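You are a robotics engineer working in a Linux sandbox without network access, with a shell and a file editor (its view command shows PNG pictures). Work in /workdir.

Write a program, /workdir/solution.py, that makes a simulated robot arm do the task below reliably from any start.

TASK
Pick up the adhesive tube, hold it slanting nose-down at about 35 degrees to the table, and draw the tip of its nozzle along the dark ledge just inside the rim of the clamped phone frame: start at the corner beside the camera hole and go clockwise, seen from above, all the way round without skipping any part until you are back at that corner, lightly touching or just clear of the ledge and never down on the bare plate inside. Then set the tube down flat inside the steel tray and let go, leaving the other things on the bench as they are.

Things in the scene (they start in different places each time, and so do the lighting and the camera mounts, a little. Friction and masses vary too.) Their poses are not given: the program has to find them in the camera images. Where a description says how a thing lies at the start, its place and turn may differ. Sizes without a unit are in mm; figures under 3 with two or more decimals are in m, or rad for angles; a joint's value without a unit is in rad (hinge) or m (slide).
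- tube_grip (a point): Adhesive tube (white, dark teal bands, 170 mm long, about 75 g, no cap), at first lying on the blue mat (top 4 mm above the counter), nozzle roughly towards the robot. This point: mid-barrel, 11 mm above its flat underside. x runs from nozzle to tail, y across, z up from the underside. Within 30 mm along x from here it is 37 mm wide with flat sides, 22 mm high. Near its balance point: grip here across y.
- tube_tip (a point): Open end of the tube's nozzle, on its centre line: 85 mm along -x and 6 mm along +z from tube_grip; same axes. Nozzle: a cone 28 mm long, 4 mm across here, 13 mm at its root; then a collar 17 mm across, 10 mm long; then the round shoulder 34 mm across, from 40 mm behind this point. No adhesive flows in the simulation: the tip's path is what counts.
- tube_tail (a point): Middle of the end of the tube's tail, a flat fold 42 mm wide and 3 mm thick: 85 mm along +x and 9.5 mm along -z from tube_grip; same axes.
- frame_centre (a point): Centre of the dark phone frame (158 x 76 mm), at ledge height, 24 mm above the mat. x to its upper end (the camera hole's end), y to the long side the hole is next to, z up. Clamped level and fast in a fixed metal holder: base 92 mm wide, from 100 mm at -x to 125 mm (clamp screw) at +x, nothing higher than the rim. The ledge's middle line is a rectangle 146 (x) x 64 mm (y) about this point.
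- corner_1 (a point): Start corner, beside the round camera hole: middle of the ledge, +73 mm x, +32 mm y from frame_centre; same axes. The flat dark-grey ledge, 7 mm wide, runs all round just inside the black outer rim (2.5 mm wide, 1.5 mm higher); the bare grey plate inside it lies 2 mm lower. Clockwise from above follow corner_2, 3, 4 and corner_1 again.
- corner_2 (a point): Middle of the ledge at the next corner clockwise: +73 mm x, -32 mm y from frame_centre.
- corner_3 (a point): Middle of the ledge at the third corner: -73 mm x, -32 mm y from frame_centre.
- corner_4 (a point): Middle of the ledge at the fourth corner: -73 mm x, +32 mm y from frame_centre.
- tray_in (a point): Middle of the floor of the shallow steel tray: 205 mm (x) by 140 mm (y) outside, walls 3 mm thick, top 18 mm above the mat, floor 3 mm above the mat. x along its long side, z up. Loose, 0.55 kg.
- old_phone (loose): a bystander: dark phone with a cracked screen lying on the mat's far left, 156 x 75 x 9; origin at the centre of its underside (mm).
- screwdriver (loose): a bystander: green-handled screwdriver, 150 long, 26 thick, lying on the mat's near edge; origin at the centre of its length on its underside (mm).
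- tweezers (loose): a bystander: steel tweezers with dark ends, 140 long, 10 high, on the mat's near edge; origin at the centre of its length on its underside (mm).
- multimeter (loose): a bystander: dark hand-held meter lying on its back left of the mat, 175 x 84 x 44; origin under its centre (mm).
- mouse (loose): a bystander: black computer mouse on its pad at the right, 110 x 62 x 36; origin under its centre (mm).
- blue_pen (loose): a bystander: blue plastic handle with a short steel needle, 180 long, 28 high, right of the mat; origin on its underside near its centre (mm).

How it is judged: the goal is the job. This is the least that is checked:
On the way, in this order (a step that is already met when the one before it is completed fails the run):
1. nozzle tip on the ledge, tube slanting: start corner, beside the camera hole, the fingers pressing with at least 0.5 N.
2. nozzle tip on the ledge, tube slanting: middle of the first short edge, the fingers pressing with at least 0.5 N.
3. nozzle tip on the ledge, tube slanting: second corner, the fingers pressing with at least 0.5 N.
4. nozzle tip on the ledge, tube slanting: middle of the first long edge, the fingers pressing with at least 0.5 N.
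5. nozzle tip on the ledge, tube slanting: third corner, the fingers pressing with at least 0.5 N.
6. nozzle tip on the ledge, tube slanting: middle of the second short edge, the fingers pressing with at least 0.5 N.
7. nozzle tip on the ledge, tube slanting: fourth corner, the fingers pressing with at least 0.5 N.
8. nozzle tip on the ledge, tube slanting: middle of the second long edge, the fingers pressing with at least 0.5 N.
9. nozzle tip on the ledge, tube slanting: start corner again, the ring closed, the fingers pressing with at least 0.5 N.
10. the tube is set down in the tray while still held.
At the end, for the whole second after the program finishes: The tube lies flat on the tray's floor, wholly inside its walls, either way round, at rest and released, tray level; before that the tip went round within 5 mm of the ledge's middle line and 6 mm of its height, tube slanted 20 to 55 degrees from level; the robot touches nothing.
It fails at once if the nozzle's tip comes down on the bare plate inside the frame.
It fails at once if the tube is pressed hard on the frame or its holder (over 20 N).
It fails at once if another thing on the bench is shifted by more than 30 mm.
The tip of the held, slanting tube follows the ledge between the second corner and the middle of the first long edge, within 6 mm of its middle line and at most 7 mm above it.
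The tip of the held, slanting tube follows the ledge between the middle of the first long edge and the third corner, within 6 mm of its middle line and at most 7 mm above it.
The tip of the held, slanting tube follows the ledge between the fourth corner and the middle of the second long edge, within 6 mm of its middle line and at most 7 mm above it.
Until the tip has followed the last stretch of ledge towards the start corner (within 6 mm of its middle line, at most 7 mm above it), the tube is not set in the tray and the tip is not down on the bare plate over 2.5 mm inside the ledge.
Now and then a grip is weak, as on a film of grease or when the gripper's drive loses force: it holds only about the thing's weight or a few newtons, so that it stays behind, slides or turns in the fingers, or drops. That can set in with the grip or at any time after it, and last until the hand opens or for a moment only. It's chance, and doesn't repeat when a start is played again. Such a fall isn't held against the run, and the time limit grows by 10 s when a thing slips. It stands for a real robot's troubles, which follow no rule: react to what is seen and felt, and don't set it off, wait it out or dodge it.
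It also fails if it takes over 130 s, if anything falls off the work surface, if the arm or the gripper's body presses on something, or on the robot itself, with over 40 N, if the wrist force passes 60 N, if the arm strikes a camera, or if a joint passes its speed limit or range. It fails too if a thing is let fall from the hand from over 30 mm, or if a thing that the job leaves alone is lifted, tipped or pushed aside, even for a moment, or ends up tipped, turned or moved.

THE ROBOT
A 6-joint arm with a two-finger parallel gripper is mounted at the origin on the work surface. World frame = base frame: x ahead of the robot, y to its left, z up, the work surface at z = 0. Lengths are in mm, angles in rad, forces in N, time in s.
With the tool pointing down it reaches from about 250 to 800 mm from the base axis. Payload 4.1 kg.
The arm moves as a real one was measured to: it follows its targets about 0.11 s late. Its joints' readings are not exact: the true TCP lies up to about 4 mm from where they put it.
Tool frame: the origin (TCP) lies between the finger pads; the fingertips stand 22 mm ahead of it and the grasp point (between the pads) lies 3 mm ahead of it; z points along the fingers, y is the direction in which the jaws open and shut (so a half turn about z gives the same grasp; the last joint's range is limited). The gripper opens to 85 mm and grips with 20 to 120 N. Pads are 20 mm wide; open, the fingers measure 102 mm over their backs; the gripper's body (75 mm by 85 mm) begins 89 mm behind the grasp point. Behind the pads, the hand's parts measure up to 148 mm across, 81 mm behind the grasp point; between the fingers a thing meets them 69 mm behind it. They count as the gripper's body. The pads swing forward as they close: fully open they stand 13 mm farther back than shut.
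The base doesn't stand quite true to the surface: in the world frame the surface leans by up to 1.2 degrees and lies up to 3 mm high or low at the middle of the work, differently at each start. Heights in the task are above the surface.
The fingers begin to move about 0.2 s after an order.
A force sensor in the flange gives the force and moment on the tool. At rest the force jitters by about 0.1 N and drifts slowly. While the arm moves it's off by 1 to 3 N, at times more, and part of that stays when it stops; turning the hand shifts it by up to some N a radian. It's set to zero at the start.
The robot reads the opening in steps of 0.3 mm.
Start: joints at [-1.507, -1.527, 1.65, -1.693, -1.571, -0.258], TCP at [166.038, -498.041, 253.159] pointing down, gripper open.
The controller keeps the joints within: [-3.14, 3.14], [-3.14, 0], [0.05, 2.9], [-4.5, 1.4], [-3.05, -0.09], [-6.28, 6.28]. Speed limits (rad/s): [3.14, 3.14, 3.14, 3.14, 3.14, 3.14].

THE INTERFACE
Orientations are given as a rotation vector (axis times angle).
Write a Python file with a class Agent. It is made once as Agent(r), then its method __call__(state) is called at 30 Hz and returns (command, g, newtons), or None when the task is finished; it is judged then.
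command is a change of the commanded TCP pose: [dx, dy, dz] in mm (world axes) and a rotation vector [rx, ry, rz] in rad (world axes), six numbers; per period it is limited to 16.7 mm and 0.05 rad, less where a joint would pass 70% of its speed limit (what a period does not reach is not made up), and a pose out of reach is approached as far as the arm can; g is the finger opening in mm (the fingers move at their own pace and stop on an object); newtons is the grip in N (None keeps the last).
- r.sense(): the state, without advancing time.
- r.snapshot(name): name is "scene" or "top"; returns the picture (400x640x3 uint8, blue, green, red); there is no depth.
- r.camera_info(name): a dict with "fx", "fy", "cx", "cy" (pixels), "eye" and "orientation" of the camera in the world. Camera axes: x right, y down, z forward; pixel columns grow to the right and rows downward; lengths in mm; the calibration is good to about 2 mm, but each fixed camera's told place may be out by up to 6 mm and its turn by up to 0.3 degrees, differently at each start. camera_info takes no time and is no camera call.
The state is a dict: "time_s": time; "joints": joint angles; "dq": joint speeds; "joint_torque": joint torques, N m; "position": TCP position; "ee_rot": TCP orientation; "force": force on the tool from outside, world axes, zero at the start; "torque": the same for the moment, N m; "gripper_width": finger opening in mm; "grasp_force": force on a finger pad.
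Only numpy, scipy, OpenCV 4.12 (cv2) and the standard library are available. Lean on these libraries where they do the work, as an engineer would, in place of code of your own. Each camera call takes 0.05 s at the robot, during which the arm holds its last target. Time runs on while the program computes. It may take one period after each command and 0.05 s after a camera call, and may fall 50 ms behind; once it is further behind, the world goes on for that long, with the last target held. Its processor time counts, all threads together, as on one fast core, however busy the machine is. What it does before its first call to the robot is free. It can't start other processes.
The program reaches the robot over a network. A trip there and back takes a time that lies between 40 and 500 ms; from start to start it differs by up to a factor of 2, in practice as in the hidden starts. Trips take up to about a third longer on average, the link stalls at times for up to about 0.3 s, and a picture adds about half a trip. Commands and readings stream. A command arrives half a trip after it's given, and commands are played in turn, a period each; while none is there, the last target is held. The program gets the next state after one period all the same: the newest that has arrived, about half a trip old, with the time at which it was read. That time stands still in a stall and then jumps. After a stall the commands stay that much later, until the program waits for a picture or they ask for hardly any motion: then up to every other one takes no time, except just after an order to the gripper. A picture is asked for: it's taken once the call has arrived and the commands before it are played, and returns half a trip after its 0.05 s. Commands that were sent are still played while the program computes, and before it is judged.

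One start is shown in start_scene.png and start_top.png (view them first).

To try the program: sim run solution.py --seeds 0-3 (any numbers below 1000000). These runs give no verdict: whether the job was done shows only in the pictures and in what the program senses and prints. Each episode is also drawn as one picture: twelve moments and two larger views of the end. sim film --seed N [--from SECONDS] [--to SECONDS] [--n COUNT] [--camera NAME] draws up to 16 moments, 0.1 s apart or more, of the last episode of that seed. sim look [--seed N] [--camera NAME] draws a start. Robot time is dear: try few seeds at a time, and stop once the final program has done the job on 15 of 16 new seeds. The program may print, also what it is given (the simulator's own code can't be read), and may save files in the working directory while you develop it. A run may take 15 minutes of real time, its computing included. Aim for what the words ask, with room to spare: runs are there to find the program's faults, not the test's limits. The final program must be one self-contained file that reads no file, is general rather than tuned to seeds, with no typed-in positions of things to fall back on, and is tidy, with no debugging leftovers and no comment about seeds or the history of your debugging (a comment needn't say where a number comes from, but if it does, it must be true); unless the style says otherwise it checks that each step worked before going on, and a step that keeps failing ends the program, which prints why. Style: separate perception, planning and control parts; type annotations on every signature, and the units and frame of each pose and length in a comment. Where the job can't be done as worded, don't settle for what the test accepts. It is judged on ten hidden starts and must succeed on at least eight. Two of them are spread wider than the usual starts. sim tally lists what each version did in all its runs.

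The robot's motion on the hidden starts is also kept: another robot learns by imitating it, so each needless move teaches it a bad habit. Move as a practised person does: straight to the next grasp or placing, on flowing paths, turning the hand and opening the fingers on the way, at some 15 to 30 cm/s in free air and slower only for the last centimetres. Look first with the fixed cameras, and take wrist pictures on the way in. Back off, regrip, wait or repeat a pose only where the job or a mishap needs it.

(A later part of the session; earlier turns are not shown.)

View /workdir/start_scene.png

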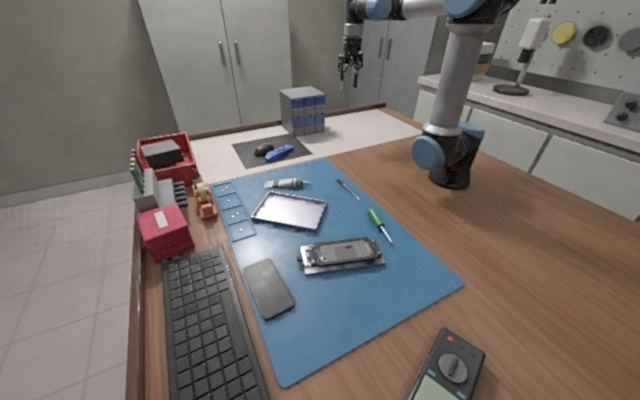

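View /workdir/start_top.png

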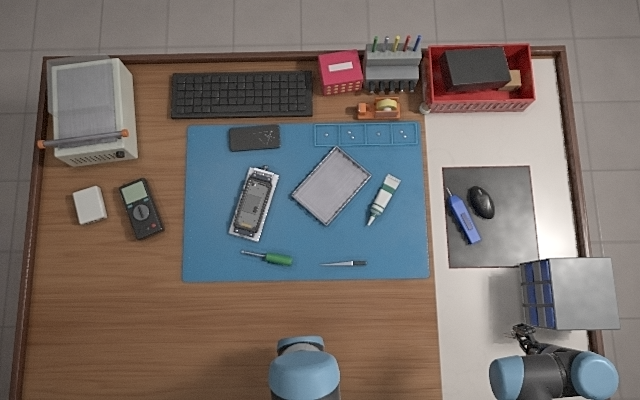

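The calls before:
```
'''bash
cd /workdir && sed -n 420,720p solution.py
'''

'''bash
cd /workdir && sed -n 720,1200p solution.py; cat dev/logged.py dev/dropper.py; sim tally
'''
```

```text
    if (box[1] - box[0]).min() < 8:
        return unseen
    window = np.s_[box[0, 1]:box[1, 1], box[0, 0]:box[1, 0]]
    sharp = render(mesh, pose, view.camera, box, 3 if blur else 6)
    layers = smooth(sharp, np.hypot(lens_blur, blur))
    if mesh.outlined:
        keep = (cv2.dilate(layers[..., 4], np.ones((3, 3))) > 0.02) & (layers[..., 0] - layers[..., 4] < 0.1)
    else:
        keep = smooth(sharp[..., 4], lens_blur) > 0.8
    if view.usable is not None:
        keep &= smooth(view.usable[window], blur) > 0.85
    if layers[keep, 0].sum() < 15:
        return unseen

    seen = smooth(view.image[window], blur)[keep].T  # colour x pixel
    ground = np.ones_like(seen) if view.backdrop is None else smooth(view.backdrop[window], blur)[keep].T / 100
    places = np.argwhere(keep)
    light = ground[..., None] * np.c_[np.ones(len(places)), (places - places.mean(0)) / 30]
    cover, looks = layers[keep, :1], layers[keep, 5:]
    terms = np.stack([np.c_[looks, (1 - cover) * channel] for channel in light])
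    weight = np.ones(len(places))
    for _ in range(3):
        weighted = (terms * weight[:, None]).transpose(0, 2, 1)
        solver = np.linalg.solve(weighted @ terms + 0.01 * np.eye(terms.shape[2]), weighted)
        colours = solver @ seen[..., None]
        error = seen - (terms @ colours)[..., 0]
        squares = (error ** 2).mean(0)
        variance = max(np.average(squares, weights=weight), 2.0)
        weight = 1 / (1 + squares / (9 * variance))

    behind = light @ colours[:, -3:]
    down, across = (slope[keep, 5:] @ colours[:, :-3] - slope[keep, :1] * behind
                    for slope in np.gradient(layers, axis=(0, 1)))
    spread_out = smooth(sharp[..., :4].copy(), 1.5 + blur)[keep]
    flow = pixel_flow(view.camera, pose, spread_out[:, 1:] / np.maximum(spread_out[:, :1], 1e-6))
    jacobian = -(across * flow[..., 0] + down * flow[..., 1])
    jacobian -= terms @ (solver @ jacobian)
    # Neighbouring pixels and the three colours err together, so each counts for a small share.
    scaled = (jacobian * weight[:, None]).reshape(-1, 6).T * view.weight / (25 * variance)
    contrast = np.abs(seen - (light @ (np.linalg.pinv(light) @ seen[..., None]))[..., 0]).mean()
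    return (scaled @ jacobian.reshape(-1, 6), scaled @ error.ravel(),
            1 - np.abs(error).mean() / (contrast + 1e-3), cover.sum() / layers[..., 0].sum())


ROUGH, FINE = (2.5, 2.5, 1.5, 1.5, 0.8, 0.8), (0.8, 0, 0, 0)  # px of blur in each step of a fit


def fit(mesh: Mesh, guess: Pose, views: Sequence[View], spread: Sequence[float], blurs: Sequence[float]) -> Fit:
    """Refine guess (world); spread is how far it may be out along (mm) and about (rad) its own axes."""
    twist, pose = np.zeros(6), guess
    prior = np.diag(np.maximum(spread, 1e-5) ** -2.0)
    for blur in blurs:
        hessians, gradients, match, shown = zip(*(compare(mesh, pose, view, blur) for view in views))
        twist = twist + np.linalg.solve(sum(hessians) + prior, sum(gradients) - prior @ twist)
        pose = guess @ Pose(turn(twist[3:]), twist[:3])
    return Fit(pose, np.array(match), np.array(shown))


SKETCH_STEP = 5.0  # mm per pixel
MAT_BLUE, WHITE, TEAL = (160, 125, 75), (200, 200, 200), (100, 120, 65)


def sketch(size: Sequence[float], patches: Sequence[tuple]) -> Array:
    """A thing from above, on the mat; patches: x from, x to, half width at either end (mm), colour."""
    cols, rows = (int(round(length / SKETCH_STEP)) for length in size)
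    canvas = np.full((rows * 8, cols * 8, 3), MAT_BLUE, np.float32)
    for start, end, first, last, colour in patches:
        corners = np.array([[start, -first], [end, -last], [end, last], [start, first]]) * 8 / SKETCH_STEP
        cv2.fillConvexPoly(canvas, (corners + [cols * 4, rows * 4]).astype(np.int32), colour)
    return cv2.resize(canvas, (cols, rows), interpolation=cv2.INTER_AREA)


FRAME_SKETCH = sketch((230, 110), [
    (-102, 110, 46, 46, (140,) * 3), (-93, 100, 31, 31, (80,) * 3), (-79, 79, 38, 38, (60,) * 3),
    (-70, 70, 28.5, 28.5, (130,) * 3), (-69, -59, 16, 16, (110, 150, 175))])
TUBE_SKETCH = sketch((190, 60), [
    (-85, -57, 2, 6.5, WHITE), (-57, -45, 8.5, 8.5, TEAL), (-45, 85, 17, 21, WHITE),
    (-37, -32, 17, 17, TEAL), (-21, -17, 17, 17, TEAL), (33, 52, 19, 20, TEAL)])
TRAY_SKETCH = blueness(sketch((235, 170), [(-103, 103, 71, 71, WHITE)]))


def search(camera: Camera, image: Array, plane: Pose, size: Array, pattern: Array,
           yaw_limit: float) -> tuple[Pose, float]:
    """Where on plane (world; within size in mm and yaw_limit in rad) a sketch fits best, and how well."""

    def best_of(origin: Pose, extent: Array, yaws: Array) -> tuple[Pose, float]:
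        found = []
        for yaw in yaws:
            turned = origin @ planar(0, 0, 0, yaw)
            view = overhead(camera, image, turned, abs(turn(UP * yaw)[:2, :2]) @ extent, SKETCH_STEP)
            scores = cv2.matchTemplate(view, pattern, cv2.TM_CCOEFF_NORMED)
            row, col = np.unravel_index(scores.argmax(), scores.shape)
            near = cv2.getRectSubPix(scores, (3, 3), (float(col), float(row)))
            nudge = [(low - high) / min(2 * (low - 2 * top + high), -1e-6) for low, top, high in (near[1], near.T[1])]
            x, y = (np.array([col, row]) + nudge - (np.array(scores.shape[::-1]) - 1) / 2) * SKETCH_STEP
            found.append((turned @ planar(x, y, 0, 0), float(near[1, 1])))
        return max(found, key=lambda candidate: candidate[1])

    rough, _ = best_of(plane, size, np.linspace(-yaw_limit, yaw_limit, int(yaw_limit / 0.085) + 1))
    return best_of(rough, np.array(pattern.shape[1::-1]) * SKETCH_STEP + 30, np.linspace(-0.12, 0.12, 13))


# =====================================================================================
# Perception: the bench, and the tube wherever it is
# =====================================================================================

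CAMERA_NAMES = ("top", "scene")
VIEW_WEIGHTS = {"top": 10.0, "scene": 1.0}  # the sharper top camera decides x and y, the other the height
GOOD_MATCH, SURE_MATCH = 0.4, 0.55
MAP_STEP = 2.0  # mm per cell of the height map
CLUTTER_HEIGHT = 27.0  # mm above the mat, taken for anything on it but the tray
RIDGE_HEIGHT = 2.0  # mm above the mat, taken for its own moulded compartments


def prepared(name: str, picture: Array) -> Array:
    """The top camera sharpens its pictures; blur them to be as soft as the other's."""
    return smooth(picture.astype(np.float32), 0.7 if name == "top" else 0)


def silhouette(camera: Camera, solids: Sequence[Array], shape: Sequence[int]) -> Array:
    """Mask of convex solids, each given by points on it (mm, world)."""
    mask = np.zeros(shape[:2], np.uint8)
    for points in solids:
        cv2.fillConvexPoly(mask, cv2.convexHull(np.rint(camera.project(points)).astype(np.int32)), 1)
    return mask


class Bench:
    """What the first pair of pictures shows; all poses are in the world as the cameras see it."""

    def __init__(self, infos: dict[str, dict[str, Any]], pictures: dict[str, Array]) -> None:
        cameras, self.mat, self.mat_size = calibrate([Camera.from_info(infos[name]) for name in CAMERA_NAMES],
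                                                     [pictures[name] for name in CAMERA_NAMES])
        self.cameras = dict(zip(CAMERA_NAMES, cameras))
        views = [View(self.cameras[name], prepared(name, pictures[name]), VIEW_WEIGHTS[name]) for name in CAMERA_NAMES]
        top, flat = views[0].image, (10, 10, 0, 0, 0, 0.1)
        self.tray = self._find("tray", blueness(top), TRAY_SKETCH, np.pi / 2, TRAY_WALL / 2, TRAY_FLOOR)
        frame = self._find("phone frame", top, FRAME_SKETCH, 1.2, LEDGE_HEIGHT, LEDGE_HEIGHT)
        tube = self._find("tube", top, TUBE_SKETCH, 1.5, 18.0, UPRIGHT.pos[2])
        fits = fit(FRAME_MESH, frame, views, flat, (0.8,) + FINE), fit(TUBE_MESH, tube, views, flat, (1.5,) + FINE)
        if min(found.match.max() for found in fits) < GOOD_MATCH:
            raise Failure("the phone frame or the tube does not look as it should")
        self.frame, self.tube = (found.pose for found in fits)
        # Heights over the ledge are read from the scene camera, so it must see the frame where the top one does.
        aside = fit(FRAME_MESH, self.frame, views[1:], (1.5, 1.5, 0, 0, 0, 0), FINE).pose.pos - self.frame.pos
        self.cameras["scene"] = cameras[1].corrected(np.r_[-aside, 0, 0, 0])
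        self.backdrops = {name: self._without_tube(view) for name, view in zip(CAMERA_NAMES, views)}
        self.heights = self._height_map()

    def _find(self, name: str, image: Array, pattern: Array, yaw_limit: float, seen_at: float, height: float) -> Pose:
        """Pose of a thing whose sketch shows at seen_at and whose origin is at height (mm above the mat)."""
        pose, score = search(self.cameras["top"], image, self.mat @ planar(0, 0, seen_at, 0),
                             self.mat_size + 100, pattern, yaw_limit)
        if score < 0.45:
            raise Failure(f"the {name} is not to be seen")
        return pose @ planar(0, 0, height - seen_at, 0)

    def _without_tube(self, view: View) -> Array:
        """The picture with the tube and its shadow painted over in the colour round them."""
        tube = silhouette(view.camera, [self.tube(TUBE_MESH.quads.reshape(-1, 3))], view.image.shape)
        hole, border = (cv2.dilate(tube, np.ones((size, size))) > 0 for size in (7, 15))
        return np.where(hole[..., None], np.median(view.image[border & ~hole], 0), view.image)

    def _cells(self, points: Array) -> Array:
        """Column and row of the height map under points (mm, world)."""
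        return ((self.mat.inverse()(points)[..., :2] + self.mat_size / 2) / MAP_STEP).astype(np.int32)

    def _height_map(self) -> Array:
        view = overhead(self.cameras["top"], self.backdrops["top"], self.mat @ planar(0, 0, 8, 0),
                        self.mat_size, MAP_STEP)
        blue, green = blueness(view), view[..., 1]
        clutter = (blue < 0.25 * np.median(blue)) | (green > view[..., 0])
        ridges = abs(green - smooth(green, 3)) > 10
        heights = np.where(clutter, CLUTTER_HEIGHT, ridges * RIDGE_HEIGHT).astype(np.float32)
        heights = np.pad(heights[4:-4, 4:-4], 4)
        for shape, height in ((self.frame(outline(225, 92, 0, x=12.5)), CLUTTER_HEIGHT),
                              (self.tray(outline(*TRAY_SIZE, 0)), TRAY_WALL),
                              (self.tray(outline(*TRAY_INSIDE - 4, 0)), TRAY_FLOOR)):
            cv2.fillConvexPoly(heights, self._cells(shape), height)
        return heights

    def height_under(self, points: Array) -> Array:
        """Height (mm above the mat) of whatever stands under points (mm, world)."""
        cells = np.clip(self._cells(points), 0, np.array(self.heights.shape[::-1]) - 1)
        return self.heights[cells[..., 1], cells[..., 0]]

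    def views(self, pictures: dict[str, Array], hand: Pose, opening: float) -> list[View]:
        """Later pictures, with the robot masked out for its hand pose (world) and opening (mm)."""
        ball = unit(np.array(list(product((-1, -0.4, 0.4, 1), repeat=3))))
        solids = [(capsule[:6].reshape(2, 1, 3) + ball * (capsule[6] + 3)).reshape(-1, 3)
                  for capsule in arm_capsules(hand, opening)]
        return [View(self.cameras[name], prepared(name, picture), VIEW_WEIGHTS[name], self.backdrops[name],
                     1 - silhouette(self.cameras[name], solids, picture.shape).astype(np.float32))
                for name, picture in pictures.items()]


def locate_held_tube(views: Sequence[View], expected: Pose) -> Optional[Pose]:
    """The tube between the fingers (world), even if it has slid or turned there; None if not seen."""
    rough = fit(TUBE_MESH, expected, views, (5, 5, 5, 0, 0, 0), ROUGH)
    found = fit(TUBE_MESH, rough.pose, views, (5, 5, 5, 0, 0.05, 0), FINE)
    if found.match[found.shown > 0].min(initial=1) < SURE_MATCH:
        loose = (15, 3, 10, 0, 0.2, 0)
        trials = [fit(TUBE_MESH, expected @ pitched(pitch), views, loose, ROUGH) for pitch in np.arange(-1, 1.1, 0.2)]
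        best = fit(TUBE_MESH, max(trials, key=lambda trial: trial.match.sum()).pose, views, loose, FINE)
        found = best if best.match.mean() > found.match.mean() + 0.05 else found
    return found.pose if found.shown.any() and found.match[found.shown > 0].min() > GOOD_MATCH else None


def locate_tip(views: Sequence[View], guess: Pose) -> Optional[Array]:
    """The tip (mm, world) from the tube's nose alone, turned as in guess; None unless every view shows it.

    One view cannot tell distance, so then the tube is taken not to have moved across the jaws.
    """
    found = fit(NOSE_MESH, guess, views, (5, 5 if len(views) > 1 else 0, 5, 0, 0, 0), (1.5, 0.8) + FINE)
    return found.pose(TIP) if found.match.min() > 0.3 and found.match.mean() > GOOD_MATCH else None


def locate_loose_tube(bench: Bench, views: Sequence[View]) -> Optional[Pose]:
    """The tube lying anywhere (world), from the top and scene views; None unless both show it."""
    top, loose = views[0], (10, 10, 8, 0.02, 0.15, 0.1)
    blue, green, red = cv2.split(top.image)
    new = ((top.image - top.backdrop).max(2) > 20) | ((green > blue) & (green > red + 15))
    extent = bench.mat_size + 240  # mm
    region = top.usable * silhouette(top.camera, [bench.mat(outline(*extent, 0))], top.image.shape)
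    for mask in (region * new, region):
        image = np.where(mask[..., None] > 0, top.image, np.float32(MAT_BLUE))
        place, _ = search(top.camera, image, bench.mat @ planar(0, 0, 18, 0), extent, TUBE_SKETCH, np.pi)
        ray = top.camera.pose.pos - place.pos
        seats = [place.shifted(ray / ray[2] * rise - UP * 18) for rise in (0, 13, 26)]  # on the mat, or on a thing
        trials = [fit(TUBE_MESH, seat @ UPRIGHT, views, loose, ROUGH) for seat in seats]
        seat = max(trials, key=lambda trial: trial.match.sum()).pose @ UPRIGHT.inverse()
        upright, overturned = (fit(TUBE_MESH, seat @ lie, views, loose, FINE * 2) for lie in (UPRIGHT, OVERTURNED))
        found = overturned if overturned.match.mean() > upright.match.mean() + 0.03 else upright
        lowest = bench.mat.inverse()(found.pose(TUBE_MESH.quads))[..., 2].min()
        matches = found.match.min() > GOOD_MATCH and found.match.mean() > SURE_MATCH
        if matches and found.shown.min() > 0.6 and -8 < lowest < CLUTTER_HEIGHT + 8:
            return settled(bench, views, found.pose)
    return None


def settled(bench: Bench, views: Sequence[View], tube: Pose) -> Pose:
    """A tube pose (world) that is nearly flat on the mat or the tray's floor, made exactly so."""
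    seat = bench.mat.inverse() @ tube @ lie_of(tube).inverse()
    floor = TRAY_FLOOR if bench.height_under(tube.pos) == TRAY_FLOOR else 0.0
    if seat.pos[2] > floor + 5 or abs(seat.rot[2, 0]) > 0.06:
        return tube
    level = bench.mat @ planar(*seat.pos[:2], floor, azimuth(seat.rot[:, 0])) @ lie_of(tube)
    return fit(TUBE_MESH, level, views, (3, 3, 0, 0, 0, 0.03), FINE).pose


def seen_in_tray(bench: Bench, views: Sequence[View], expected: Pose) -> bool:
    """Whether a view shows the tube lying in the tray, near where it was let go (world)."""
    found = fit(TUBE_MESH, expected, views, (6, 6, 2, 0, 0.02, 0.05), ROUGH + FINE)
    return (found.match * (found.shown > 0.3)).max() > SURE_MATCH and lies_in_tray(found.pose, bench.tray)


def lies_in_tray(tube: Pose, tray: Pose) -> bool:
    """Whether the tube lies flat within the tray's walls (both poses: world)."""
    local = tray.inverse() @ tube
    seat = local @ lie_of(tube).inverse()
    inside = (abs(local(TUBE_ENDS)[:, :2]) < TRAY_INSIDE / 2 + 2).all()
    return bool(inside and abs(seat.rot[2, 0]) < 0.1 and seat.pos[2] < 8)


def lie_of(tube: Pose) -> Pose:
    """The tube in its seat, going by which side of it is up."""
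    return UPRIGHT if tube.rot[2, 2] > 0 else OVERTURNED


# =====================================================================================
# Planning
# =====================================================================================

SLANT = np.radians(35.0)  # nose-down, while tracing
TRACE_HEIGHT = TIP_RADIUS * np.cos(SLANT) + 0.6  # mm, the tip above the ledge: its edge is just clear
LOOK_HEIGHT = 35.0  # mm, the tip above the ledge while it is looked at
FINGER_CLEARANCE = 6.0  # mm between the fingertips and what the tube lies on
MAX_STRETCH = UPPER_ARM + FOREARM - 22  # mm from shoulder to forearm's end


@dataclass(frozen=True)
class Hold:
    """How the tube is held."""

    tube: Pose  # in the hand frame
    lie: Pose  # the tube in its seat
    offset: Array  # mm, world: where the cameras see the hand, less where the arm reports it

    def hand_for(self, tube: Pose) -> Pose:
        """The hand pose to command (world) for the tube to be seen at a pose (world)."""
        return (tube @ self.tube.inverse()).shifted(-self.offset)

    def tube_at(self, hand: Pose) -> Pose:
        """Where the tube should be seen (world) for a hand pose (world)."""
        return (hand @ self.tube).shifted(self.offset)

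    def slanted(self, tip: Array, heading: float, slant: float) -> Pose:
        """Hand pose (world) with the tip at a point (mm, world), the tail towards heading, nose-down (rad)."""
        nozzle_pitch = -np.arcsin(self.lie.rot[2, 0])
        rot = (planar(0, 0, 0, heading) @ pitched(-slant - nozzle_pitch) @ self.lie).rot
        return self.hand_for(Pose(rot, tip - rot @ TIP))
```

```text
        return self.hand_for(Pose(rot, tip - rot @ TIP))


def overreach(hand: Pose) -> float:
    """By how much (mm) a hand pose (world) stretches the arm too far; 0 if it does not."""
    return max(float(np.linalg.norm(wrist_points(hand)[2] - SHOULDER)) - MAX_STRETCH, 0.0)


def plan_grasp(bench: Bench, tube: Pose, hand_now: Pose) -> tuple[Pose, float]:
    """Hand pose (world) and finger opening (mm) for taking the tube (world) at its balance point.

    The hand leans towards the tail, so that it stands upright while tracing and leaves the nozzle
    in view. Only near other things do the fingers open less, or grip higher or off the middle.
    """
    seat = tube @ lie_of(tube).inverse()
    along = seat.rot[:, 0]
    across = unit(np.cross(bench.mat.rot[:, 2], along))
    seat = Pose(np.c_[along, across, np.cross(along, across)], seat.pos)
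    options = []
    for opening, shift in product((74.0, 66.0, 58.0, 50.0), (0.0, -10.0, 10.0, -20.0, 20.0)):
        margin = (opening - TUBE_WIDTH) / 3  # mm outside the fingers, in step with the room inside them
        sides = np.linspace(opening / 2 - 3, opening / 2 + FINGER_THICKNESS + margin, 8)
        fingertips = seat(lattice(shift + np.arange(-18, 20, 4), np.r_[-sides, sides], FINGER_CLEARANCE))
        rise = max(float((bench.height_under(fingertips) + 4 - bench.mat.inverse()(fingertips)[:, 2]).max()), 0.0)
        options.append((5 * rise + 0.5 * abs(shift) - 0.5 * opening, opening, shift, min(rise, 8.0)))
    _, opening, shift, rise = min(options)
    for lean in np.linspace(SLANT, 0, 8):
        corner = np.array([shift, 0, FINGER_CLEARANCE + rise])  # mm, seat: the pads' lowest corner
        rot = pitched(lean).rot @ turn([np.pi, 0, 0])
        hand = seat @ Pose(rot, corner - rot @ [PAD_WIDTH / 2, 0, FINGER_LENGTH])
        if not overreach(hand.shifted(UP * 60)):
            swung = turn(UP * (azimuth(hand.pos) - azimuth(hand_now.pos))) @ hand_now.rot
            return hand @ planar(0, 0, 0, 0 if swung[:, 0] @ hand.rot[:, 0] > 0 else np.pi), opening
    raise Failure("the tube is out of reach")


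def plan_ring(bench: Bench, hold: Hold, heading: float) -> list[Pose]:
    """Hand poses (world) with the tip at each corner in turn and at the first again; heading in rad."""
    return [hold.slanted(corner, heading, SLANT) for corner in bench.frame(CORNERS[[0, 1, 2, 3, 0]] + UP * TRACE_HEIGHT)]


def view_margin(bench: Bench, hand: Pose, points: Array) -> float:
    """How far (mm) the robot, at a hand pose, stays from both cameras' lines of sight to points (world)."""
    rays = np.concatenate([points + unit(camera.pose.pos - points) * distance
                           for camera in bench.cameras.values() for distance in np.arange(0, 620, 15)])
    capsules = arm_capsules(hand, 35.0)
    axes, offsets = capsules[:, 3:6] - capsules[:, :3], rays[:, None] - capsules[:, :3]
    share = np.clip((offsets * axes).sum(2) / (axes * axes).sum(1), 0, 1)
    return float((np.linalg.norm(offsets - share[..., None] * axes, axis=2) - capsules[:, 6]).min())


def plan_look(bench: Bench, hold: Hold) -> tuple[Pose, float]:
    """Hand pose (world) that shows both cameras the nozzle over the frame, and the heading to trace at.

    The heading (rad, world, towards the tail) puts the tube about broadside to the scene camera;
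    the slant is as near to the tracing slant as the top camera's view allows.
    """
    broadside = azimuth(bench.cameras["scene"].pose.pos - bench.frame(CORNERS[0])) - np.pi / 2
    options = []
    for swing in np.radians([0, -15, 15, -30, 30, -45, -60]):
        heading = broadside + swing
        strain = max(map(overreach, plan_ring(bench, hold, heading)))
        for easing, x in product(np.radians([6, 12, 18, 26, 35, 50]), (30.0, -25.0)):
            hand = hold.slanted(bench.frame([x, 5, LOOK_HEIGHT]), heading, SLANT - easing)
            cost = 10 * (strain + overreach(hand)) + 30 * easing + 8 * abs(swing) - 0.03 * x
            options.append((cost, hand, heading))
    best = (np.inf, None, 0.0)
    for cost, hand, heading in sorted(options, key=lambda option: option[0]):
        if cost >= best[0]:
            break
        cost += max(17 - view_margin(bench, hand, hold.tube_at(hand)(NOSE)), 0)
        best = (cost, hand, heading) if cost < best[0] else best
    return best[1:]


def plan_tray(bench: Bench, hold: Hold, hand_now: Pose) -> Pose:
    """Hand pose (world) with the tube lying along the middle of the tray, after the least turn."""
    options = []
    for way, skew in product((0, np.pi), (0, -0.15, 0.15)):
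        # The tray is reached at the height of the grasp, so errors in height cancel without the offset.
        hand = hold.hand_for(bench.tray @ planar(0, 0, hold.offset[2], way + skew) @ hold.lie)
        swing = np.linalg.norm(rotvec_of(hand.rot @ hand_now.rot.T))
        options.append((overreach(hand.shifted(UP * 50)) + swing + 0.5 * abs(skew), hand))
    return min(options, key=lambda option: option[0])[1]


def plan_vantage(bench: Bench, hand_now: Pose, tube: Pose) -> Pose:
    """Nearest raised hand pose (world) that lets both cameras see the bench under a tube pose (world)."""
    x, y, _ = bench.mat.inverse()(tube.pos)
    ground = (bench.mat @ planar(x, y, 20, azimuth(tube.rot[:, 0])))(lattice((-70, 0, 70), (-20, 20)))
    raised = hand_now.shifted(UP * max(bench.mat.pos[2] + 115 - hand_now.pos[2], 0))
    stands = [planar(0, 0, 0, swing) @ raised for swing in (0, -0.12, 0.12, -0.24, 0.24, -0.36, -0.5)]
    return next((stand for stand in stands if view_margin(bench, stand, ground) > 0), stands[-1])


def plan_put_down(bench: Bench, hold: Hold, hand_now: Pose) -> Pose:
    """Hand pose (world) that rests a slipped tube, as level as may be, on the nearest free bit of mat."""
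    tube_now = bench.mat.inverse() @ hold.tube_at(hand_now)
    footprint = lattice(np.arange(-105, 106, 7), np.arange(-56, 57, 7))  # mm, seat
    spots = lattice(*(np.arange(-half, half, 20) for half in bench.mat_size / 2))  # mm, mat
    spots = spots[np.argsort(np.linalg.norm(spots - tube_now.pos, axis=1))]
    seat = bench.tube @ UPRIGHT.inverse()
    for spot, heading in product(spots, (azimuth(tube_now.rot[:, 0]), 0.0)):
        local = planar(*spot, heading)
        covered = local(footprint)
        if (abs(covered[:, :2]) < bench.mat_size / 2).all() and not bench.height_under(bench.mat(covered)).any():
            if not overreach(plan_grasp(bench, bench.mat @ local @ UPRIGHT, hand_now)[0].shifted(UP * 100)):
                seat = bench.mat @ local
                break
    fingers = (hold.lie @ hold.tube.inverse()).rot[:, 2]  # seat
    lean = np.arctan2(-fingers[0], -fingers[2])
    tube = pitched(np.clip(lean, -0.7, 0.8) - lean) @ hold.lie  # seat
    fingertips = (tube @ hold.tube.inverse())(lattice([-PAD_WIDTH / 2, PAD_WIDTH / 2], [0], FINGER_LENGTH))
    lowest = min(tube(TUBE_MESH.quads)[..., 2].min(), fingertips[:, 2].min())
    return hold.hand_for(seat @ tube.shifted(-UP * lowest))


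# =====================================================================================
# Control
# =====================================================================================

PERIOD = 1 / 30  # s
FREE_SPEED, NEAR_SPEED, TRACE_SPEED, DOCK_SPEED = 280.0, 150.0, 50.0, 35.0  # mm/s
TURN_SPEED = 1.1  # rad/s
GRIP, LIGHT_GRIP = 40.0, 20.0  # N
HELD_WIDTHS = (24.0, 44.0)  # mm of opening with the tube between the fingers

Leg = tuple[Pose, float]  # hand pose (world) and speed (mm/s) on the way to it


def progress(time: float, cruise: float, ramp: float) -> float:
    """Share of a move done at a time, if it lasts cruise + ramp and eases in and out over ramp (s)."""

    def run_up(elapsed: float) -> float:
        eased = min(max(elapsed, 0.0), ramp)
        return (eased - ramp / np.pi * np.sin(np.pi * eased / ramp)) / 2 + max(elapsed - ramp, 0.0)

    return (run_up(time) - run_up(time - cruise)) / cruise


def hand_of(state: State) -> Pose:
    """The reported hand pose (world)."""
    return Pose(turn(state["ee_rot"]), np.array(state["position"]))


class Arm:
    """Streams smooth targets to the robot and keeps its latest readings."""

    def __init__(self, state: State) -> None:
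        self.readings = [state]
        self.target = self._sent = self.pose  # hand, world
        self._step = np.zeros(6)  # the last command: mm, rad
        self.opening = self.width  # mm
        self.grip = GRIP  # N

    @property
    def pose(self) -> Pose:
        """The hand as last reported (world)."""
        return hand_of(self.readings[-1])

    @property
    def width(self) -> float:
        """The finger opening as last reported (mm)."""
        return float(self.readings[-1]["gripper_width"])

    def record(self, state: State) -> None:
        if state["time_s"] > self.readings[-1]["time_s"]:
            self.readings.append(state)

    def recent(self, key: str, count: int) -> Array:
        return np.array([state[key] for state in self.readings[-count:]])

    def command(self) -> tuple[Array, float, float]:
        self._step = np.r_[self.target.pos - self._sent.pos, rotvec_of(self.target.rot @ self._sent.rot.T)]
        self._sent = self.target
        return self._step, self.opening, self.grip

    def brake(self) -> Steps:
        """Ease out of a move that has been broken off."""
        for step in np.outer((0.8, 0.6, 0.4, 0.2), self._step):
            self.target = Pose(turn(step[3:]) @ self.target.rot, self.target.pos + step[:3])
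            yield

    def wait(self, seconds: float, until: Callable[[], bool] = lambda: False) -> Steps:
        """Hold the target; returns whether until came true in time."""
        for _ in range(round(seconds / PERIOD)):
            if until():
                return True
            yield
        return until()

    def follow(self, legs: Sequence[Leg], ramp: float = 0.4, blend: float = 1.0, pivot: Array = np.zeros(3)) -> Steps:
        """Move through the legs, each starting while the last one eases out (by the share blend of ramp, s).

        The point pivot (mm, hand) runs on straight lines.
        """
        start, moves, clock = self.target, [], 0.0
        for before, (pose, speed) in zip([start] + [pose for pose, _ in legs], legs):
            shift, swing = pose(pivot) - before(pivot), rotvec_of(pose.rot @ before.rot.T)
            cruise = max(np.linalg.norm(shift) / speed, np.linalg.norm(swing) / TURN_SPEED, 0.6 * ramp)
            moves.append((clock, cruise, shift, swing))
            clock += cruise + (1 - blend) * ramp
        for tick in range(1, int((clock + blend * ramp) / PERIOD) + 2):
            point, rot = start(pivot), start.rot
            for begin, cruise, shift, swing in moves:
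                share = progress(tick * PERIOD - begin, cruise, ramp)
                point, rot = point + share * shift, turn(share * swing) @ rot
            self.target = Pose(rot, point - rot @ pivot)
            yield

    def feel_down(self, depth: float) -> Steps:
        """Sink by up to depth (mm) until a push is felt, and rest there; returns whether one was.

        The target runs only a little ahead of the reported pose, which bounds the force however
        late the readings come.
        """
        start, lead, speed = self.target.pos[2], 1.4, 6.0  # mm, mm, mm/s
        # The force reading shifts while the arm slows down: only after that can a light push be told.
        moving_zero, slow = np.median(self.recent("force", 15)[:, 2]), []  # N
        for _ in range(round(10.0 / PERIOD)):
            push, height = self.recent("force", 3)[:, 2].min(), self.pose.pos[2]
            if push > moving_zero + 8 or len(slow) > 5 and push > np.median(slow[:max(len(slow) // 2, 5)]) + 2:
                self.target = self.target.shifted(UP * max(height - 0.2 - self.target.pos[2], 0))
                return True
            if height < start - depth:
                break
            if height < start + 1.0:
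                slow.append(self.readings[-1]["force"][2])
                self.target = self.target.shifted(-UP * np.clip(self.target.pos[2] - height + lead, 0, speed * PERIOD))
            yield
        return False


class Agent:
    """The sequence of the job, with a check after each step."""

    ATTEMPTS = 6

    def __init__(self, robot: Any) -> None:
        self.robot = robot
        self.arm = Arm(robot.sense())
        self.home = self.arm.pose  # hand, world: out of both cameras' view of the mat
        self.bench: Bench
        self.hold: Optional[Hold] = None
        self.steps = self.run()

    def __call__(self, state: State) -> Optional[tuple[Array, float, float]]:
        self.arm.record(state)
        try:
            next(self.steps)
        except StopIteration:
            return None
        except Failure as failure:
            print(f"Stopped: {failure}.")
            return None
        return self.arm.command()

    def run(self) -> Steps:
        self.bench = Bench({name: self.robot.camera_info(name) for name in CAMERA_NAMES},
                           {name: self.robot.snapshot(name) for name in CAMERA_NAMES})
        tube, traced = self.bench.tube, False
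        for _ in range(self.ATTEMPTS):
            try:
                yield from self.pick_up(tube)
                if not traced:
                    yield from self.watched(self.apply_adhesive(), firmly=True)
                    traced = True
                yield from self.watched(self.lay_in_tray(), firmly=False)
            except Mishap as mishap:
                print(f"Trying again: {mishap}.")
                tube = yield from self.recover(tube)
                continue
            tube = yield from self.leave_in_tray()
            if tube is None:
                print("Done: the ring is drawn and the tube lies in the tray.")
                return
            print("Trying again: the tube does not lie flat in the tray.")
        raise Failure(f"the job went wrong {self.ATTEMPTS} times")

    def look(self, names: Sequence[str] = CAMERA_NAMES) -> Steps:
        """Let the arm come to rest, and return views from the named cameras."""
        yield from self.arm.wait(0.2)
        pictures = {name: self.robot.snapshot(name) for name in names}
        self.arm.record(self.robot.sense())
        return self.bench.views(pictures, self.arm.pose, self.arm.width)

    def watched(self, steps: Steps, firmly: bool) -> Steps:
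        """Run steps while the tube stays in the fingers and, if firmly, while the grip does not change."""
        arm = self.arm
        gripped = arm.width  # mm
        for _ in steps:
            widths = arm.recent("gripper_width", 4)
            if widths[-2:].max() < HELD_WIDTHS[0]:
                raise Mishap("the tube has left the fingers")
            if firmly and arm.recent("grasp_force", 4).max() < 0.3 * GRIP:
                raise Mishap("the grip has gone weak")
            if firmly and (abs(widths - gripped) > 1.1).all():
                raise Mishap("the tube has slid in the fingers")
            yield

    def pick_up(self, tube: Pose) -> Steps:
        """Close the fingers on the tube (world)."""
        arm = self.arm
        hand, arm.opening = plan_grasp(self.bench, tube, arm.target)
        arm.grip = GRIP
        yield from arm.follow([(hand.shifted(UP * 70), FREE_SPEED), (hand.shifted(UP * 10), NEAR_SPEED),
                               (hand, DOCK_SPEED)])
        arm.opening = 0.0
        if not (yield from arm.wait(2.0, lambda: arm.recent("grasp_force", 4).min() > 0.6 * GRIP)):
            raise Mishap("the fingers do not press")
        if not HELD_WIDTHS[0] < arm.width < HELD_WIDTHS[1]:
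            raise Mishap("the fingers have not closed on the tube's sides")
        self.hold = Hold(hand.inverse() @ tube, lie_of(tube), np.zeros(3))

    def apply_adhesive(self) -> Steps:
        """Measure the held tube over the frame, draw the ring, and make sure the tube has not slipped."""
        arm = self.arm
        showing, heading = plan_look(self.bench, self.hold)
        yield from arm.follow([(arm.target.shifted(UP * 60), NEAR_SPEED), (showing, FREE_SPEED)])
        views = yield from self.look()
        self.hold = replace(self.hold, offset=self.tip_error(views))
        when_shown = self.tip_error_from_side(views[1:])

        # Tilting the hand moves the tip a little, as the tube's exact place in the fingers is unknown.
        ring = plan_ring(self.bench, self.hold, heading)
        yield from arm.follow([(ring[0].shifted(UP * 14), NEAR_SPEED), (ring[0].shifted(UP * 5), DOCK_SPEED)],
                              pivot=self.hold.tube(TIP))
        at_start = self.tip_error_from_side((yield from self.look(["scene"])))
        moved = np.nan_to_num(at_start - when_shown)
        if np.linalg.norm(moved) > 5.5:
            raise Mishap("the tube has shifted in the fingers")
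        yield from self.draw_ring([hand.shifted(-moved) for hand in ring])

        at_end = self.tip_error_from_side((yield from self.look(["scene"])))
        if not np.linalg.norm(at_end - at_start) < 2.8:
            # One view is not enough to condemn the ring: ask both cameras, from where they measured.
            yield from arm.follow([(arm.target.shifted(UP * 20), NEAR_SPEED), (showing, NEAR_SPEED)])
            if np.linalg.norm(self.tip_error((yield from self.look()))) > 3.0:
                raise Mishap("the tube has shifted in the fingers on the way round")

    def tip_error(self, views: Sequence[View]) -> Array:
        """Where both views show the held tube's tip, less where it is expected (mm, world)."""
        expected = self.hold.tube_at(self.arm.pose)
        seen = locate_held_tube(views, expected)
        if seen is None:
            raise Mishap("the tube is not to be seen in the fingers")
        change = expected.inverse() @ seen
        if np.hypot(change.pos[0], change.pos[2]) > 8.5 or np.linalg.norm(rotvec_of(change.rot)) > 0.075:
            raise Mishap("the tube has shifted in the fingers")
        tip = locate_tip(views, expected.shifted(seen(NOSE[-1]) - expected(NOSE[-1])))
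        if tip is None:
            raise Mishap("the nozzle is not to be seen")
        return tip - expected(TIP)

    def tip_error_from_side(self, views: Sequence[View]) -> Array:
        """The same from the scene view alone (mm, world); not a number if it does not show the nose."""
        expected = self.hold.tube_at(self.arm.pose)
        tip = locate_tip(views, expected)
        return np.full(3, np.nan) if tip is None else tip - expected(TIP)

    def draw_ring(self, ring: Sequence[Pose]) -> Steps:
        """Lower the nozzle to the first of the hand poses (world) and lead it through the others."""
        arm = self.arm
        free = np.median(arm.recent("force", 3), 0)  # N
        yield from arm.follow([(ring[0], DOCK_SPEED)], ramp=0.25)
        for _ in arm.follow([(hand, TRACE_SPEED) for hand in ring[1:]], ramp=0.25, blend=0.4):
            yield
            if np.linalg.norm(arm.recent("force", 3) - free, axis=1).min() > 12.0:
                raise Mishap("the nozzle presses on the frame")

    def lay_in_tray(self) -> Steps:
        yield from self.set_down(plan_tray(self.bench, self.hold, self.arm.target), clearance=5.0)

    def set_down(self, hand: Pose, clearance: float) -> Steps:
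        """Bring the hand to clearance (mm) above a pose (world), and on down until the tube rests."""
        arm = self.arm
        lifted = arm.target.shifted(UP * max(hand.pos[2] + 60 - arm.target.pos[2], 25))
        yield from arm.follow([(lifted, NEAR_SPEED), (hand.shifted(UP * 60), FREE_SPEED),
                               (hand.shifted(UP * (clearance + 9)), NEAR_SPEED),
                               (hand.shifted(UP * clearance), DOCK_SPEED)])
        if not (yield from arm.feel_down(clearance + 12)):
            raise Mishap("the tube does not come to rest")

    def let_go(self) -> Steps:
        arm = self.arm
        width = arm.width
        self.hold, arm.opening = None, max(width + 14, 52.0)
        if not (yield from arm.wait(2.0, lambda: arm.width > min(width + 4, 84.0))):
            raise Failure("the fingers do not open")

    def leave_in_tray(self) -> Steps:
        """Let go and rise; returns None if the tube lies in the tray, or else its pose (world)."""
        expected = self.hold.tube_at(self.arm.target)
        yield from self.let_go()
        yield from self.arm.follow([(self.arm.target.shifted(UP * 85), FREE_SPEED)])
        if seen_in_tray(self.bench, (yield from self.look()), expected):
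            return None
        tube = yield from self.find_tube(expected)
        return None if lies_in_tray(tube, self.bench.tray) else tube

    def find_tube(self, last_known: Pose) -> Steps:
        """Take the empty hand out of the way and return the tube's pose (world)."""
        arm = self.arm
        for stand in (plan_vantage(self.bench, arm.target, last_known), self.home):
            rise = UP * max(self.bench.mat.pos[2] + 90 - arm.target.pos[2], 0)
            legs = [(arm.target.shifted(rise), NEAR_SPEED)] if rise.any() else []
            yield from arm.follow(legs + [(stand, FREE_SPEED)])
            tube = locate_loose_tube(self.bench, (yield from self.look()))
            if tube is not None:
                return tube
        raise Failure("the tube is nowhere to be seen")

    def recover(self, picked_at: Pose) -> Steps:
        """After a mishap, put the tube down if it is still held; returns its pose (world)."""
        yield from self.arm.brake()
        last_known = picked_at
        if self.hold is not None:
            try:
                yield from self.watched(self.put_down(), firmly=False)
            except Mishap as mishap:
                print(f"Not put down: {mishap}.")
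                yield from self.arm.brake()
            held = next(state for state in reversed(self.arm.readings) if state["gripper_width"] > HELD_WIDTHS[0])
            last_known = self.hold.tube_at(hand_of(held))
        yield from self.let_go()
        return (yield from self.find_tube(last_known))

    def put_down(self) -> Steps:
        """See how the tube now sits in the fingers, and rest it on the mat."""
        arm = self.arm
        yield from arm.follow([(arm.target.shifted(UP * 30), NEAR_SPEED)])
        views = yield from self.look()
        seen = locate_held_tube(views, self.hold.tube_at(arm.pose))
        if seen is not None:
            self.hold = replace(self.hold, tube=arm.pose.inverse() @ seen.shifted(-self.hold.offset))
        arm.grip = LIGHT_GRIP
        yield from self.set_down(plan_put_down(self.bench, self.hold, arm.target), clearance=8.0)
import sys; sys.path.insert(0,'/workdir')
import solution as S, numpy as np, pickle, importlib
from solution import *
np.set_printoptions(suppress=True,precision=2,linewidth=170)
class Rec:
    def __init__(s,r): s.r=r; s.pics=[]
    def sense(s): return s.r.sense()
    def camera_info(s,n): return s.r.camera_info(n)
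    def snapshot(s,n):
        p=s.r.snapshot(n); s.pics.append((n,p,s.r.sense())); return p
class Logged(S.Agent):
    def __init__(s,r):
        s.rec=Rec(r); s.log=[]; s.looks=[]; s.tag='start'; super().__init__(s.rec)
    def say(s,*a): print('%.1f'%s.arm.readings[-1]['time_s'],*a)
    def __call__(s,st):
        try: out=super().__call__(st)
        except Exception: s.dump(); raise
        s.log.append((s.tag,st,s.arm.target.pos,s.arm.target.rot))
        if out is None or len(s.log)%150==0: s.dump()
        return out
    def dump(s):
        infos={n:s.rec.camera_info(n) for n in CAMERA_NAMES}
        pickle.dump(dict(log=s.log,pics=s.rec.pics,looks=s.looks,infos=infos),open('/workdir/data/run_%d.pkl'%(infos['top']['eye'][0]*1000),'wb'))
    def look(s,names=CAMERA_NAMES):
        v=yield from super().look(names); h=s.hold
        s.looks.append((s.tag,s.rec.pics[-len(names):],None if h is None else (h.tube.rot,h.tube.pos,h.offset),(s.arm.target.rot,s.arm.target.pos))); s.lastv=v
        return v
    def pick_up(s,t):
        s.tag='pick'; s.say('id',int(s.rec.camera_info('top')['eye'][0]*1000),'tube',t.pos,np.degrees(rotvec_of(t.rot)),'frame',s.bench.frame.pos,'tilt',np.degrees(rotvec_of(s.bench.mat.rot))[:2])
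        yield from super().pick_up(t); s.say('held',s.arm.readings[-1]['gripper_width'],s.arm.readings[-1]['force'])
    def apply_adhesive(s):
        s.tag='show'; yield from super().apply_adhesive()
    def tip_error(s,v):
        e=super().tip_error(v); ex=s.hold.tube_at(s.arm.pose)
        s.say('tip error',e,'heading %.0f slant %.0f'%(np.degrees(azimuth(ex.rot[:,0])),np.degrees(np.arcsin(ex.rot[2,0])))); return e
    def tip_error_from_side(s,v):
        e=super().tip_error_from_side(v); s.say('side',e); return e
    def draw_ring(s,*a):
        s.tag='ring'; n=len(s.arm.readings); yield from super().draw_ring(*a)
        F=np.array([r['force'] for r in s.arm.readings[n:]]); F=F-np.median(F,0)
        T=np.array([r['torque'] for r in s.arm.readings[n-3:]]); T=100*np.linalg.norm(T[:,:2]-np.median(T[:8,:2],0),axis=1); s.say('ring peak',abs(F).max(0),'T',np.array([np.median(t) for t in np.array_split(T[20:],12)]).round().astype(int),'widths',set(round(r['gripper_width'],1) for r in s.arm.readings[n:]))
    def set_down(s,hand,clearance):
        s.tag='set'; yield from super().set_down(hand,clearance); s.say('set err %.2f'%(s.arm.target.pos[2]-hand.pos[2]))
    def leave_in_tray(s):
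        s.tag='go'; ex=s.hold.tube_at(s.arm.target); t=yield from super().leave_in_tray()
        f=fit(TUBE_MESH,ex,s.lastv,(6,6,2,0,.02,.05),ROUGH+FINE); l=s.bench.tray.inverse()@f.pose
        s.say('in tray',l.pos,np.degrees(Rotation.from_matrix(l.rot).as_euler('ZYX')),f.match); return t
    def recover(s,p):
        s.tag='recover'; s.say('recover',s.arm.recent('gripper_width',6),s.arm.recent('grasp_force',6)); return (yield from super().recover(p))
Agent=Logged
import sys; sys.path.insert(0,'/workdir/dev')
from logged import *
class Agent(Logged):
    """Lets the tube fall once, some way into the ring, to exercise the recovery."""
    n=0
    def __call__(s,st):
        out=super().__call__(st)
        if s.tag=='ring': s.n+=1
        when=(110,215)[int(s.rec.camera_info('top')['eye'][0]*1000)%2]
        if out is not None and when<=s.n<when+7:
            s.n+=s.tag!='ring'; return out[0],39.5,out[2]
        return out
version 1, dev/probe.py: 1 runs, on seeds 0; peak wrist force 0 N, highest fall 0 mm, largest shift of a thing to be left alone 0 mm
version 2, dev/probe.py: 8 runs, on seeds 0-7; peak wrist force 0 N, highest fall 0 mm, largest shift of a thing to be left alone 0 mm
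version 3, dev/exp1.py: 1 runs, on seeds 7; peak wrist force 31 N, highest fall 0 mm, largest shift of a thing to be left alone 0 mm
version 4, dev/logged.py: 2 runs, on seeds 0-1; peak wrist force 17 N, highest fall 0 mm, largest shift of a thing to be left alone 0 mm
version 5, dev/probing.py: 4 runs, on seeds 2-5; peak wrist force 15 N, highest fall 0 mm, largest shift of a thing to be left alone 0 mm
version 6, dev/logged.py: 6 runs, on seeds 8-13; peak wrist force 15 N, highest fall 0 mm, largest shift of a thing to be left alone 0 mm
version 7, dev/logged.py: 12 runs, on seeds 8,11,14-15,18-25; peak wrist force 20 N, highest fall 0 mm, largest shift of a thing to be left alone 0 mm
version 8, dev/dropper.py: 2 runs, on seeds 16-17; peak wrist force 17 N, highest fall 18 mm, largest shift of a thing to be left alone 0 mm
version 9, dev/gap.py: 6 runs, on seeds 13,22,24-27; peak wrist force 9 N, highest fall 0 mm, largest shift of a thing to be left alone 0 mm
version 10, dev/gap.py: 6 runs, on seeds 22,25-26,28-30; peak wrist force 10 N, highest fall 0 mm, largest shift of a thing to be left alone 0 mm
The program as it stands hasn't run.
```

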